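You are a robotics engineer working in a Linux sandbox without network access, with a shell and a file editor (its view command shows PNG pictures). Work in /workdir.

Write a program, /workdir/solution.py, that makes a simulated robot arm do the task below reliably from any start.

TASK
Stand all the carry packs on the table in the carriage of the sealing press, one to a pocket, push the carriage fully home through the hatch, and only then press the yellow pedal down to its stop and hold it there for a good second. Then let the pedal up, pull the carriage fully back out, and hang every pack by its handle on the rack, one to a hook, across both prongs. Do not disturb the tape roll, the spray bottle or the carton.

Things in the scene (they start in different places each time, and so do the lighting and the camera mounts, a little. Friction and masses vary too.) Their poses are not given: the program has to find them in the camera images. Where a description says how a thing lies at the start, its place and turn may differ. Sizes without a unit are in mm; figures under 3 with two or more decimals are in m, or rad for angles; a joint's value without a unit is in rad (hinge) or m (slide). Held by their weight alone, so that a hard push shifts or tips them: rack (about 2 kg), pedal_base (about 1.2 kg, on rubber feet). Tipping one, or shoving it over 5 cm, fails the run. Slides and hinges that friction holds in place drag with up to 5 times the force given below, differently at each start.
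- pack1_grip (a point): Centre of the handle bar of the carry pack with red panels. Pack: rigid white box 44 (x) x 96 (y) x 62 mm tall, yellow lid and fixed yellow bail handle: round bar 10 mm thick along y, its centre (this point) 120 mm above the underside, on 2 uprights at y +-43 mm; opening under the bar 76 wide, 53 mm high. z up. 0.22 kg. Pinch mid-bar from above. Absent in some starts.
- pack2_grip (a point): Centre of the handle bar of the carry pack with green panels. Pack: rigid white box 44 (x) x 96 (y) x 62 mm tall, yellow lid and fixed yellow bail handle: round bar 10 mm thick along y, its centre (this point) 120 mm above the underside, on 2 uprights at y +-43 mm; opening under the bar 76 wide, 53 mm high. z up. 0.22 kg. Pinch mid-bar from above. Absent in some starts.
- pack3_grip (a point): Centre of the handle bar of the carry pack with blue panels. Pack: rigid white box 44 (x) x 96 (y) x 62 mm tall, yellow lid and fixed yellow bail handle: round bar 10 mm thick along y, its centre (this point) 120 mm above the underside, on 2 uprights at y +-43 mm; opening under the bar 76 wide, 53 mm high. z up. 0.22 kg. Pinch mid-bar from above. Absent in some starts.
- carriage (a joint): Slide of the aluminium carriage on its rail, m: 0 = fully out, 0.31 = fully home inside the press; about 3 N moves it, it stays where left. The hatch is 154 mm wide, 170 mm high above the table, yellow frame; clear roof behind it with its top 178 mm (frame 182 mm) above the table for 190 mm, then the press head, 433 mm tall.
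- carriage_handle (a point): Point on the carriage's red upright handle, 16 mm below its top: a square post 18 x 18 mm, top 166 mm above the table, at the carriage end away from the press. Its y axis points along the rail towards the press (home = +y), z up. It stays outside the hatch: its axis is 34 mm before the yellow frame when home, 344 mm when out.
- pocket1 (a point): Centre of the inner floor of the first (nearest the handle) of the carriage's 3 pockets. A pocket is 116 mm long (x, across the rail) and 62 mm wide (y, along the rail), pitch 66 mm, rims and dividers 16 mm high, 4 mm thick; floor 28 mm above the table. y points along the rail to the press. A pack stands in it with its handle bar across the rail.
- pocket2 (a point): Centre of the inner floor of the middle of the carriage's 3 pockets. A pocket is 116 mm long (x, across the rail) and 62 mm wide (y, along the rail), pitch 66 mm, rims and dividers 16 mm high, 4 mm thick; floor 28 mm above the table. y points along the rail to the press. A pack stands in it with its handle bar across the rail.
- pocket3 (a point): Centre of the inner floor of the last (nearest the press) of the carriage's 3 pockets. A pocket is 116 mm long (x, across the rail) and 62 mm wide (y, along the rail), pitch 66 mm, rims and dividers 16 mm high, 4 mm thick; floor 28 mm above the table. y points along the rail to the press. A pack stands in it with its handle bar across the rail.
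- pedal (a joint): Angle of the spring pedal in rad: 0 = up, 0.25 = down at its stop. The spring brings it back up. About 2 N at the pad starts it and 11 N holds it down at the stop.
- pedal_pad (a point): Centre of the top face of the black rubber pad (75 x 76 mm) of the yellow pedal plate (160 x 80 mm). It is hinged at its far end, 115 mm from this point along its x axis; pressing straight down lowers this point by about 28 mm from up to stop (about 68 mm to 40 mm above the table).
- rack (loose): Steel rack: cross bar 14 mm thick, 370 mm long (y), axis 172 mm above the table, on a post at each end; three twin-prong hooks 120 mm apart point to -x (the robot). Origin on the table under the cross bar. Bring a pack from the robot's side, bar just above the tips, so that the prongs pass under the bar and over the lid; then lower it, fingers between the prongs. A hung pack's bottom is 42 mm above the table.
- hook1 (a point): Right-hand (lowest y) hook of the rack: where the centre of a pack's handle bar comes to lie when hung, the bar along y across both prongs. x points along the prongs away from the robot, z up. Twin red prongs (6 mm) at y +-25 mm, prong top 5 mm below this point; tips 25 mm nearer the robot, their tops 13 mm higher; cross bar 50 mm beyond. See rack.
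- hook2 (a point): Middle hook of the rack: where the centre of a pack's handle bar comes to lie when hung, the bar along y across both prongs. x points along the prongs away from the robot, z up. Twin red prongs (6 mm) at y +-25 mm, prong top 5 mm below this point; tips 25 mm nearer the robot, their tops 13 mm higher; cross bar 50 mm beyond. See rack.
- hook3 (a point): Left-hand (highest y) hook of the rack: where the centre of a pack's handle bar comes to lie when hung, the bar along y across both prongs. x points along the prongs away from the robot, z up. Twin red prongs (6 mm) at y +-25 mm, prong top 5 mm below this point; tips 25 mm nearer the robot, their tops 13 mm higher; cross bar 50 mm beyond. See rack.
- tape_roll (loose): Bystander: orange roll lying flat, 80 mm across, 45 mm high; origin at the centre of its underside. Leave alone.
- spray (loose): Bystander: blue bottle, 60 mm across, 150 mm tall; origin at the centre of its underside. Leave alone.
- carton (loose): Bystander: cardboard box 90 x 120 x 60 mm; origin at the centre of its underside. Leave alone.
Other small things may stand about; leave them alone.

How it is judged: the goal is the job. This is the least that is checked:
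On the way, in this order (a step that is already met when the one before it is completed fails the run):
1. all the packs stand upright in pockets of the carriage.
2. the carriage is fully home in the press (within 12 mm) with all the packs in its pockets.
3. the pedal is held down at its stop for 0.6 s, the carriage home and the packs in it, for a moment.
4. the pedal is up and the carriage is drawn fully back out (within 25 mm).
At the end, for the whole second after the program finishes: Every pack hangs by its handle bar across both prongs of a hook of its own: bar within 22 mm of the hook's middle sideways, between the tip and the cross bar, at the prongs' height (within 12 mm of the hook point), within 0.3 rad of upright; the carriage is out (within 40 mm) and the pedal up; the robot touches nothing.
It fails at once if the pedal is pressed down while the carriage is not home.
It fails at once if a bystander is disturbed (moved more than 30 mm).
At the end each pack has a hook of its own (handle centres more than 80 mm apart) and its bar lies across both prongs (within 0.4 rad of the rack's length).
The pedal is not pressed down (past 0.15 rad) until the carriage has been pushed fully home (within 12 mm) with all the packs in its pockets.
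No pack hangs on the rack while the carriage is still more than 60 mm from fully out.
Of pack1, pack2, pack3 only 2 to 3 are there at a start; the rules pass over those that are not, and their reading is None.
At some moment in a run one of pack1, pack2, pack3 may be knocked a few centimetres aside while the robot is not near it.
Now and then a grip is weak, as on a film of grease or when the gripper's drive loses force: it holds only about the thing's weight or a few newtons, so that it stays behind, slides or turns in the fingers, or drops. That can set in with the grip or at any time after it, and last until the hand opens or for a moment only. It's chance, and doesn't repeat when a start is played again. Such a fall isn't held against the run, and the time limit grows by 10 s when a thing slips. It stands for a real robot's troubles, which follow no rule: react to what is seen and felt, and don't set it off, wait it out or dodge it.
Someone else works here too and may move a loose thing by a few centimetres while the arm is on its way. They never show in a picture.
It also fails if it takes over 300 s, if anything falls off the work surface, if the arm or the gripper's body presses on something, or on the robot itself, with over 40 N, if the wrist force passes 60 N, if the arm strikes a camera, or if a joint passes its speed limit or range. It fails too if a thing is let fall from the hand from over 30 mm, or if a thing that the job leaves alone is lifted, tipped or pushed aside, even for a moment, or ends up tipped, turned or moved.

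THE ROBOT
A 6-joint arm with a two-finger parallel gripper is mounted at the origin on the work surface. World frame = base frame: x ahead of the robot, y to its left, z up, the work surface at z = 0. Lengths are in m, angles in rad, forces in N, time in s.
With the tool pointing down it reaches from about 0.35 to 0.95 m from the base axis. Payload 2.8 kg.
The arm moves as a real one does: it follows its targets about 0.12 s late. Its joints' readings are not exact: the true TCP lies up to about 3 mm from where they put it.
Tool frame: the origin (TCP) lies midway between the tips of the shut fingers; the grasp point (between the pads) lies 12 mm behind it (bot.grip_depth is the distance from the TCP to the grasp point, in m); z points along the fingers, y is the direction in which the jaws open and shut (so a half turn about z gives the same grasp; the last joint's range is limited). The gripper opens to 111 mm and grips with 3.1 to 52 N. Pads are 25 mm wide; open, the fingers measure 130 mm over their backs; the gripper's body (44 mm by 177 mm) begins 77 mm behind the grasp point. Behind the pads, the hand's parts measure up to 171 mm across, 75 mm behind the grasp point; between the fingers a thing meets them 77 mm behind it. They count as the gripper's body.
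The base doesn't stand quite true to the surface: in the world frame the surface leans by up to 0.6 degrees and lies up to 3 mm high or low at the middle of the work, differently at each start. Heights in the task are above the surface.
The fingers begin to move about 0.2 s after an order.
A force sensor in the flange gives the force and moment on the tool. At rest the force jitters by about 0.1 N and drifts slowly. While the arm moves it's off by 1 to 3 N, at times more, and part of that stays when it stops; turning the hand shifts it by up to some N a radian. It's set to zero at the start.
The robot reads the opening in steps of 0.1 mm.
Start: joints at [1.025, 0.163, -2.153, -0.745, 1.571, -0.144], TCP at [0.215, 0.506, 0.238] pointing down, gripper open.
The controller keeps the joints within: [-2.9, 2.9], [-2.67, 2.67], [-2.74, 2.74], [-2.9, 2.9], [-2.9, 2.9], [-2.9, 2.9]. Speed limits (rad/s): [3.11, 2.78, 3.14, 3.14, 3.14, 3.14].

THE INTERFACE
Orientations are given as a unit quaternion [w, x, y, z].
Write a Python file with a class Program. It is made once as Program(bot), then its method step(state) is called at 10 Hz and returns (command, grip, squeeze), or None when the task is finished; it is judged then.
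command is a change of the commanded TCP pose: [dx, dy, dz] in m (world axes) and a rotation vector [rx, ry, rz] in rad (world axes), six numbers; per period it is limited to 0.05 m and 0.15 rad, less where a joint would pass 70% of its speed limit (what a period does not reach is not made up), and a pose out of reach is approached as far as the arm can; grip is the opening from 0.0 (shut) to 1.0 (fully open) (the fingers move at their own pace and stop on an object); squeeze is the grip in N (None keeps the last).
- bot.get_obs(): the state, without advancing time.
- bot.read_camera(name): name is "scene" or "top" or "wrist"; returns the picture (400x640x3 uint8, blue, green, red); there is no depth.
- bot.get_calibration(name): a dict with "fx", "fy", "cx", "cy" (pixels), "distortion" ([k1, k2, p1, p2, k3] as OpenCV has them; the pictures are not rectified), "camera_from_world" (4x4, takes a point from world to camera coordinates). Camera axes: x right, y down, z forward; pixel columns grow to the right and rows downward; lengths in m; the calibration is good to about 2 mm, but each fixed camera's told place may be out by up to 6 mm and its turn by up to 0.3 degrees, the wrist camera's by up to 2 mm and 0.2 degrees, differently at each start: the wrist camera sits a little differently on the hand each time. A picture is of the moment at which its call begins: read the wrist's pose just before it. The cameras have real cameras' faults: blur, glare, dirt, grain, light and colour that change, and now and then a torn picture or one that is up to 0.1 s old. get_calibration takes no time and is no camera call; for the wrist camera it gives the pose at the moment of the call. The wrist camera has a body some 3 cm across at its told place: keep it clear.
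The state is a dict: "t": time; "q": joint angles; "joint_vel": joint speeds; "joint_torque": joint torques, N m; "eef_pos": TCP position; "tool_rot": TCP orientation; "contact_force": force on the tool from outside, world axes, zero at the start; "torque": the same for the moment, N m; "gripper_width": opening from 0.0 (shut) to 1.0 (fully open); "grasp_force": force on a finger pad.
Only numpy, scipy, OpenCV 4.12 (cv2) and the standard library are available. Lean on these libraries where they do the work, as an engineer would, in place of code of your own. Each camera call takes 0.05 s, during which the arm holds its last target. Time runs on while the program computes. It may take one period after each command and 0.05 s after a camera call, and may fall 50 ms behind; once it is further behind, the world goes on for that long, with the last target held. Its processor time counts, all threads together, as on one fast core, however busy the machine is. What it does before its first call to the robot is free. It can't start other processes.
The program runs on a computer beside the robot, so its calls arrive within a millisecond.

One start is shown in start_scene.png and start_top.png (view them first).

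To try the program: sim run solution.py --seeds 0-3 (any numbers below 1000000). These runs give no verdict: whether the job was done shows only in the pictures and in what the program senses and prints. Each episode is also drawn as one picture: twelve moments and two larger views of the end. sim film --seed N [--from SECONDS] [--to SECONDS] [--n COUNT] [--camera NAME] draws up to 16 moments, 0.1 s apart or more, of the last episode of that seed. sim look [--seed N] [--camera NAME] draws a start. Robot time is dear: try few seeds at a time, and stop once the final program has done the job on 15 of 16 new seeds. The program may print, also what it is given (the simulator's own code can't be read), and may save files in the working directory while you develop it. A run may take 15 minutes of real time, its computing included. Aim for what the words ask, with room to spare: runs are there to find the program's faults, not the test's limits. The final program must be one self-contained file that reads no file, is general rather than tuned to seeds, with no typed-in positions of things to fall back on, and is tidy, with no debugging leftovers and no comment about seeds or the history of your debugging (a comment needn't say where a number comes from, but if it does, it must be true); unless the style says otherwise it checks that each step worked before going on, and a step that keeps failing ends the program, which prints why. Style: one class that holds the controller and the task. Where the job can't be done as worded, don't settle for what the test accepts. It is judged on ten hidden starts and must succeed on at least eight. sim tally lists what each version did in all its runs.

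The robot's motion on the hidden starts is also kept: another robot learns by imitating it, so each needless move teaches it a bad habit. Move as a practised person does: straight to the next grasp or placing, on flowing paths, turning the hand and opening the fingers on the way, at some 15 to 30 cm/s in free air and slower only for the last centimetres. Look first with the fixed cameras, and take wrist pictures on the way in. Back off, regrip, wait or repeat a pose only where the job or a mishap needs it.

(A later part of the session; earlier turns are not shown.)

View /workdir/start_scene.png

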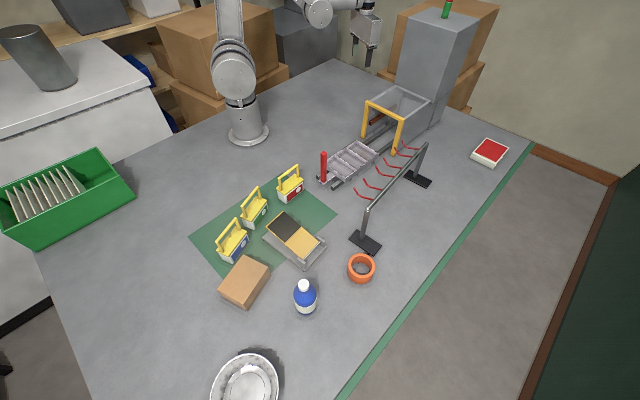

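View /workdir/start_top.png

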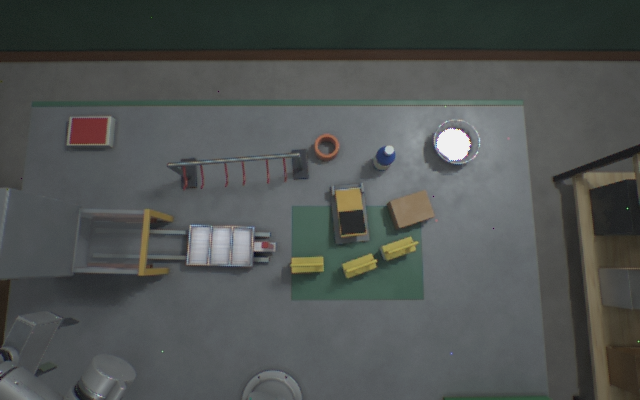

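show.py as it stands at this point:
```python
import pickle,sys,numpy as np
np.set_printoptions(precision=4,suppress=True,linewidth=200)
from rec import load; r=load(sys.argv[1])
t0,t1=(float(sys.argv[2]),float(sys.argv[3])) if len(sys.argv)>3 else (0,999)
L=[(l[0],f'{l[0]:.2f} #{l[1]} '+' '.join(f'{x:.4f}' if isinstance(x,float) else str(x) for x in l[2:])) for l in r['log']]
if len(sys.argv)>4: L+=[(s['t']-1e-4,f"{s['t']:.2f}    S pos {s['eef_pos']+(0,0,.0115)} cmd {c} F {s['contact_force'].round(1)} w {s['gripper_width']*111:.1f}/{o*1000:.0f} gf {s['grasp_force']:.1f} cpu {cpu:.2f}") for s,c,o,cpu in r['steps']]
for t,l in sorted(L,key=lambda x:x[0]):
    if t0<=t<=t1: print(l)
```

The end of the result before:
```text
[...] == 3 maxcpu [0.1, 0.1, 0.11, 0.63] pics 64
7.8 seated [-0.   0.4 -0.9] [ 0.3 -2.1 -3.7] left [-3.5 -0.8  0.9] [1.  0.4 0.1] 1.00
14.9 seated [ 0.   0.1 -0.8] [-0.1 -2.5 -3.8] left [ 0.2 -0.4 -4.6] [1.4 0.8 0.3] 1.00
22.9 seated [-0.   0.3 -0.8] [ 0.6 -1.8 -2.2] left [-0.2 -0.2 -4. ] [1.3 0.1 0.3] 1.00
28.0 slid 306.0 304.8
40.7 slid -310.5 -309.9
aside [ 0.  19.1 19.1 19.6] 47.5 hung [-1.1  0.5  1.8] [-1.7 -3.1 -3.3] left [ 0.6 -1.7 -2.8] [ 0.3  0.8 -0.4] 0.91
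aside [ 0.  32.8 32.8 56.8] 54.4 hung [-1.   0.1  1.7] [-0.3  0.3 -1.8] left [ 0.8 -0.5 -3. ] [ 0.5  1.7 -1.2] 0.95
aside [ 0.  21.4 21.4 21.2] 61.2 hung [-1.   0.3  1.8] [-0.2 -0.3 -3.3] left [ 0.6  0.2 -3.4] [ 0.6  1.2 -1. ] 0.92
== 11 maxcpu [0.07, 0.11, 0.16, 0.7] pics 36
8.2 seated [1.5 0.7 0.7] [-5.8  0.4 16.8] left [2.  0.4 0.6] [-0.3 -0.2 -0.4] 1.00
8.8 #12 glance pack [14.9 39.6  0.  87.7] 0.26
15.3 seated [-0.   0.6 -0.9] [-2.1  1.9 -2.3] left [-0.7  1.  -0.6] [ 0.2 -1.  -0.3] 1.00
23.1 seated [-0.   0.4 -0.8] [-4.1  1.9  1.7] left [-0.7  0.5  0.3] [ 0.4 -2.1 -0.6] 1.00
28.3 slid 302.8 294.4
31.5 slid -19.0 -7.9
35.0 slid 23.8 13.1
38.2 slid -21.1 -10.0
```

```bash
cd /workdir; python3 show.py 0 27.4 37 | grep -v joint | cut -c1-150 | grep -v slide| head -60;  python3 show.py 11 27.3 32 | cut -c1-150; python3 show.py 1 0 8 | cut -c1-260; python3 show.py 1 31 37 | cut -c1-150
```

```text
27.95 #26 slid 0.2772 0.2746
28.55 #27 glance pedal [-0.     -0.      0.      0.0015  0.      0.    ] 1.0000
30.10 #28 watch pedal [ 0.5792 -0.1648  0.0696  0.3172  0.      0.    ] 0.7451
30.35 #29 watch pedal [ 0.579  -0.1644  0.0695  0.3225  0.      0.    ] 0.8148
30.60 #30 watch pedal [ 0.5789 -0.1642  0.0693  0.3261  0.      0.    ] 0.8750
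30.75 #30 pedal [ 0.0016 -0.0002  0.0521  0.0006 -0.0011 -0.0006] [ 4.856  -5.5517 -0.1268]
30.85 #30 pedal [ 0.0034 -0.0009  0.0444  0.0006 -0.0074 -0.0033] [ 6.5958 -6.042   0.4822]
30.95 #30 pedal [ 0.0032 -0.0008  0.0334  0.0006 -0.0071 -0.0032] [ 6.0705 -6.3184  0.7947]
31.05 #30 pedal [ 0.0024 -0.0004  0.0219  0.0006 -0.0053 -0.0021] [ 6.1592 -6.2342 -0.4189]
31.15 #30 pedal [ 0.0011  0.0002  0.0111  0.0006 -0.0027 -0.0004] [ 6.8934 -6.4388  0.1155]
31.25 #30 pedal [ 0.0001  0.0003  0.0033  0.0002 -0.0015 -0.0001] [ 4.9498 -6.9227  3.1555]
31.35 #30 pedal [-0.0008 -0.0001 -0.0011 -0.0001 -0.0015 -0.0001] [ 3.207  -6.3467  5.3877]
31.45 #30 pedal [-0.0012 -0.0005 -0.004  -0.0001 -0.0031 -0.0007] [ 2.1815 -5.2914  6.2996]
31.55 #30 pedal [-0.0017 -0.0007 -0.0075 -0.0001 -0.0037 -0.001 ] [ 0.36   -5.2456  7.601 ]
31.65 #30 pedal [-0.0024 -0.0009 -0.0115 -0.0001 -0.0035 -0.0009] [ 0.6508 -5.0091  8.4073]
31.75 #30 pedal [-0.0029 -0.001  -0.0149 -0.0001 -0.0035 -0.0009] [ 1.1274 -4.0488  8.8673]
31.85 #30 pedal [-0.0033 -0.0011 -0.0174  0.     -0.0037 -0.0009] [ 2.647  -3.2531  9.286 ]
31.95 #30 pedal [-0.0034 -0.0012 -0.019   0.0002 -0.0044 -0.0011] [ 2.7417 -2.799   9.4167]
32.05 #30 pedal [-0.0036 -0.0013 -0.0203  0.0003 -0.0051 -0.0009] [ 2.8104 -2.6155 10.1095]
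32.15 #30 pedal [-0.0037 -0.0013 -0.0216  0.0005 -0.0059 -0.0007] [ 3.4281 -2.59   10.5556]
32.25 #30 pedal [-0.0037 -0.0013 -0.023   0.0007 -0.0067 -0.0006] [ 2.2709 -1.3086 14.416 ]
32.35 #30 pedal [-0.0036 -0.0015 -0.0237  0.0009 -0.0091 -0.0016] [-7.5491  2.7252 31.8702]
32.45 #30 pedal [-0.0032 -0.0018 -0.0239  0.001  -0.0109 -0.0025] [-8.0441  2.7049 36.675 ]
32.55 #30 pedal [-0.0033 -0.0017 -0.0239  0.001  -0.0108 -0.0024] [-6.4794  2.042  36.6278]
32.65 #30 pedal [-0.0033 -0.0017 -0.0237  0.001  -0.0102 -0.0021] [ 0.5027 -0.9458 32.6575]
32.75 #30 pedal [-0.0034 -0.0017 -0.0237  0.001  -0.0101 -0.002 ] [ 1.5456 -1.163  32.6435]
32.85 #30 pedal [-0.0034 -0.0017 -0.0237  0.001  -0.01   -0.002 ] [ 1.6523 -1.5071 32.9534]
32.95 #30 pedal [-0.0034 -0.0017 -0.0237  0.001  -0.0099 -0.0019] [ 2.8934 -1.6768 32.9844]
33.05 #30 pedal [-0.0034 -0.0017 -0.0235  0.001  -0.0097 -0.0018] [ 6.1234 -2.4275 27.484 ]
33.15 #30 pedal [-0.0034 -0.0016 -0.0234  0.001  -0.0094 -0.0016] [ 8.9894 -3.2273 24.2133]
33.25 #30 pedal [-0.0035 -0.0016 -0.0233  0.001  -0.0093 -0.0016] [10.6374 -3.7727 22.5154]
33.35 #30 pedal [-0.0035 -0.0016 -0.0233  0.001  -0.0092 -0.0015] [12.7055 -4.4241 20.4067]
33.45 #30 pedal [-0.0035 -0.0016 -0.0232  0.001  -0.009  -0.0014] [13.7591 -4.6153 18.8952]
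33.55 #30 pedal [-0.0035 -0.0016 -0.0232  0.001  -0.009  -0.0013] [14.2019 -5.9347 17.7302]
33.65 #30 pedal [-0.0035 -0.0016 -0.0231  0.001  -0.009  -0.0012] [14.6521 -6.0183 17.2648]
33.65 #30 pedal [-0.0035 -0.0016 -0.0231  0.001  -0.009  -0.0012] [14.6521 -6.0183 17.2648]
33.75 #30 pedal [-0.0035 -0.0016 -0.023   0.001  -0.0084 -0.001 ] [16.6367 -6.8103 13.2541]
33.85 #30 pedal [-0.0044 -0.0012 -0.0221  0.0009 -0.0034  0.001 ] [13.9502 -8.8789  9.4951]
33.95 #30 pedal [-0.0048 -0.001  -0.0174 -0.      0.0002  0.0028] [13.1326 -6.4204  6.5136]
34.05 #30 pedal [-0.0045 -0.0011 -0.0082 -0.0013  0.0026  0.0039] [11.6801 -3.9234  3.4792]
35.65 #31 watch carriage handle [ 0.4266  0.2473  0.1315 -0.0834  0.      0.    ] 0.6400
35.90 #32 watch carriage handle [ 0.4416  0.2247  0.1519 -0.0834  0.      0.    ] 0.9512
36.05 #33 watch carriage handle [ 0.4415  0.2249  0.1516 -0.0834  0.      0.    ] 0.7333
27.30 #29 slide [-0.0012  0.277   0.0014] [-5.0168 -4.1094  1.0309] 0.0196 2.3119
27.40 #29 slide [-0.0012  0.281   0.0014] [-3.5635 -4.537  -0.6895] 0.0196 2.5637
27.50 #29 slide [-0.0012  0.2836  0.0014] [-3.0845 -5.2411 -2.4911] 0.0196 2.6662
27.60 #29 slide [-0.0012  0.2862  0.0014] [-4.4131 -6.474  -1.795 ] 0.0196 2.6676
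27.70 #29 slide [-0.0012  0.289   0.0014] [-4.3263 -5.1539 -0.9957] 0.0196 2.6617
27.80 #29 slide [-0.0012  0.2918  0.0013] [-5.4642 -5.1166 -0.2337] 0.0196 2.6613
27.90 #29 slide [-0.0012  0.2946  0.0013] [-5.1931 -4.7472 -0.0186] 0.0196 2.6615
28.00 #29 slide [-0.0012  0.2973  0.0013] [-5.9017 -4.2596 -0.3503] 0.0196 2.6626
28.10 #29 slide [-0.0012  0.3001  0.0013] [-5.5137 -4.6503  0.4775] 0.0196 2.6276
28.20 #29 slide [-0.0011  0.3023  0.0013] [-6.2883 -4.522   0.0743] 0.0196 2.5508
28.30 #29 slid 0.3028 0.2944
29.00 #30 watch carriage handle [ 0.4753  0.2227  0.1426 -0.0705  0.      0.    ] 0.8605
29.15 #31 watch carriage handle [ 0.4754  0.2228  0.1426 -0.0705  0.      0.    ] 0.8800
29.15 #31    joint 2 [ 0.475   0.2227  0.1419 -0.0705  0.      0.    ]
30.40 #31 slide [-0.0003  0.0003 -0.0008] [0. 0. 0.] 0.0235 0.0000
30.50 #31 slide [-0.0001  0.0004 -0.0006] [-0.0837 -0.0068 -0.1755] 0.0200 0.0000
30.60 #31 slide [-0.0001  0.0004 -0.0006] [0.1192 0.1824 0.0461] 0.0196 0.0000
30.70 #31 slide [ 0.      0.0001 -0.0005] [ 2.4481  5.7524 -1.1793] 0.0196 2.7274
30.80 #31 slide [ 0.     -0.0015 -0.0008] [-0.4729  5.6532  4.3061] 0.0196 2.7114
30.90 #31 slide [ 0.     -0.004  -0.0008] [0.557  5.0548 2.498 ] 0.0196 2.6767
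31.00 #31 slide [ 0.     -0.0069 -0.0008] [0.9033 4.9781 1.746 ] 0.0196 2.6425
31.10 #31 slide [ 0.     -0.0098 -0.0008] [0.3418 6.0602 1.6201] 0.0196 2.6474
31.20 #31 slide [ 0.     -0.0126 -0.0007] [-0.241   5.589   1.8049] 0.0196 2.6497
31.30 #31 slide [ 0.     -0.0153 -0.0008] [-0.2399  5.1278  1.9063] 0.0196 2.6369
31.40 #31 slide [ 0.     -0.0179 -0.0008] [-0.0021  5.892   2.1392] 0.0196 2.5737
31.50 #31 slid -0.0190 -0.0079
0.00 #3 survey [0.3987 0.3941 0.182  0.073  0.     0.    ] [0.4228 0.0644 0.15   0.073  0.     0.    ] [0.6343 0.1316 0.162  0.0201 0.     0.    ] [ 0.5361 -0.224   0.068   0.0807  0.      0.    ] [ 0.3926 -0.3349  0.12    1.2061  0.      0.    ] [ 0.3862 -0.4
2.83 #4 watch pack [ 0.4234 -0.1153  0.12    1.7587  0.      0.    ] 1.0000
3.08 #5 watch pack [ 0.4187 -0.1052  0.1198  1.7488  0.      0.    ] 1.0000
3.33 #6 watch pack [ 0.4187 -0.1049  0.1207  1.7527  0.      0.    ] 0.9891
3.33 #6    joint 2 [ 0.4187 -0.1049  0.1207  1.7523  0.      0.    ]
4.38 #6 picked 0.0094 [ 0.0008 -0.0008 -0.0044 -0.0009  0.0007 -0.0023]
5.97 #7 grip [0.0008 0.0016 0.0013] [-0.0006 -0.0082  0.0104] 0.9429
5.97 #7 watch carriage handle [0.4222 0.059  0.1495 0.073  0.     0.    ] 0.8000
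6.22 #8 grip [0.0011 0.0011 0.0032] [ 0.003  -0.0076  0.0049] 1.0000
6.22 #8 watch carriage handle [0.4222 0.0588 0.1492 0.073  0.     0.    ] 0.8800
6.22 #8    joint 2 [0.4216 0.0568 0.145  0.073  0.     0.    ]
6.47 #9 grip [0.001  0.0012 0.0034] [ 0.0052 -0.0041  0.0039] 1.0000
6.47 #9 watch carriage handle [0.4215 0.0562 0.1449 0.073  0.     0.    ] 0.9000
6.47 #9    joint 3 [0.4215 0.0565 0.1445 0.073  0.     0.    ]
6.72 #10 grip [0.0008 0.0013 0.0025] [ 0.0028 -0.0016  0.0084] 1.0000
6.72 #10 watch carriage handle [0.4216 0.0564 0.1436 0.073  0.     0.    ] 0.8864
6.72 #10    joint 4 [0.4213 0.0555 0.1422 0.073  0.     0.    ]
7.78 #10 seated [ 0.0008  0.0022  0.0071  0.002  -0.0065  0.0024] [-11.9901  -3.8316  26.8286]
32.67 #31 watch pedal [ 0.5379 -0.226   0.0676  0.0633  0.      0.    ] 0.7347
32.92 #32 watch pedal [ 0.5377 -0.2253  0.067   0.0671  0.      0.    ] 0.8590
32.92 #32    joint 2 [ 0.5378 -0.2254  0.0677  0.0637  0.      0.    ]
33.17 #33 watch pedal [ 0.5375 -0.2252  0.067   0.0732  0.      0.    ] 0.8642
33.17 #33    joint 3 [ 0.5377 -0.2253  0.0676  0.0677  0.      0.    ]
33.33 #33 pedal [ 0.0021 -0.0021  0.0489 -0.001  -0.0024 -0.0008] [-5.8858 -0.39    0.8077]
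33.42 #33 pedal [ 0.0022 -0.0021  0.0407 -0.001  -0.0055 -0.0026] [-6.4256  0.7385  0.4171]
33.52 #33 pedal [ 0.0013 -0.0016  0.0305 -0.001  -0.0047 -0.0021] [-7.321   0.6182  0.6249]
33.62 #33 pedal [ 0.0005 -0.0011  0.0201 -0.001  -0.0026 -0.0009] [-5.9877  0.1539  0.6006]
33.73 #33 pedal [-0.0001 -0.0007  0.0104 -0.001  -0.0015 -0.0003] [-6.8392  0.6233  3.8501]
33.83 #33 pedal [-0.0008 -0.0004  0.0029 -0.0011 -0.0005 -0.    ] [-8.9593 -1.3947  5.148 ]
33.92 #33 pedal [-0.0012 -0.0002 -0.0013 -0.0011 -0.001  -0.0004] [-10.8297  -2.1332   6.4803]
34.02 #33 pedal [-0.0014 -0.0001 -0.0042 -0.0011 -0.0027 -0.0015] [-11.1893  -2.9056   7.0045]
34.12 #33 pedal [-0.0017  0.     -0.0077 -0.0009 -0.0036 -0.0021] [-11.5007  -3.4025   7.8629]
34.23 #33 pedal [-0.0021  0.0002 -0.0114  0.     -0.004  -0.0025] [-12.0123  -4.8612   9.0954]
34.33 #33 pedal [-0.0024  0.0004 -0.0147  0.0006 -0.0042 -0.0027] [-12.2976  -6.9163   9.9447]
34.42 #33 pedal [-0.0026  0.0005 -0.0172  0.0012 -0.0046 -0.0031] [-11.6145  -7.2558   9.9491]
34.52 #33 pedal [-0.0027  0.0005 -0.0187  0.0015 -0.0052 -0.0034] [-11.2979  -7.2867  10.603 ]
34.62 #33 pedal [-0.0028  0.0006 -0.02    0.0018 -0.0059 -0.0039] [-11.1127  -7.5628  11.7461]
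34.73 #33 pedal [-0.0029  0.0006 -0.0212  0.0022 -0.0067 -0.0044] [-14.0273  -7.1162  16.7802]
34.83 #33 pedal [-0.0028  0.0005 -0.0218  0.0022 -0.0076 -0.0055] [-20.9601  -2.5088  30.7891]
34.92 #33 pedal [-0.0028  0.0005 -0.0218  0.0022 -0.0076 -0.0055] [-20.9082  -2.3679  31.0131]
35.02 #33 pedal [-0.0029  0.0005 -0.0219  0.0022 -0.0073 -0.0052] [-17.9697  -4.11    33.0827]
35.12 #33 pedal [-0.0029  0.0005 -0.0219  0.0022 -0.0073 -0.0052] [-17.9068  -4.0409  32.9753]
35.23 #33 pedal [-0.0029  0.0005 -0.0219  0.0022 -0.0073 -0.0052] [-18.0655  -4.156   32.3516]
35.33 #33 pedal [-0.0029  0.0005 -0.0216  0.0022 -0.0069 -0.005 ] [-13.0419  -6.5331  26.3958]
35.42 #33 pedal [-0.003   0.0006 -0.0215  0.0022 -0.0067 -0.0048] [-10.5688  -7.8852  23.1511]
35.52 #33 pedal [-0.003   0.0006 -0.0215  0.0022 -0.0066 -0.0047] [-9.0533 -8.4131 21.4509]
35.62 #33 pedal [-0.003   0.0006 -0.0214  0.0022 -0.0065 -0.0046] [-7.8694 -9.1359 19.7584]
35.73 #33 pedal [-0.003   0.0006 -0.0214  0.0022 -0.0064 -0.0045] [-6.9554 -9.4117 18.4225]
35.83 #33 pedal [-0.003   0.0006 -0.0213  0.0022 -0.0064 -0.0045] [-6.43   -9.4629 18.0686]
35.92 #33 pedal [-0.003   0.0006 -0.0213  0.0022 -0.0063 -0.0045] [-6.2373 -9.5955 17.8801]
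36.02 #33 pedal [-0.003   0.0006 -0.0213  0.0022 -0.0063 -0.0045] [-6.2492 -9.6285 17.8638]
36.02 #33 pedal [-0.003   0.0006 -0.0213  0.0022 -0.0063 -0.0045] [-6.2492 -9.6285 17.8638]
36.12 #33 pedal [-0.0031  0.0006 -0.0212  0.0022 -0.0059 -0.0042] [ -1.5347 -12.1873  14.856 ]
36.23 #33 pedal [-0.0038  0.0013 -0.0202  0.0017 -0.0019 -0.0011] [ 1.808  -4.6507  8.313 ]
36.33 #33 pedal [-0.0039  0.0017 -0.0153  0.0016  0.0007  0.0017] [ 1.277  -3.9864  6.0584]
36.42 #33 pedal [-0.0035  0.0018 -0.0058  0.0007  0.0024  0.0043] [ 0.6401 -0.7258  3.9041]
```

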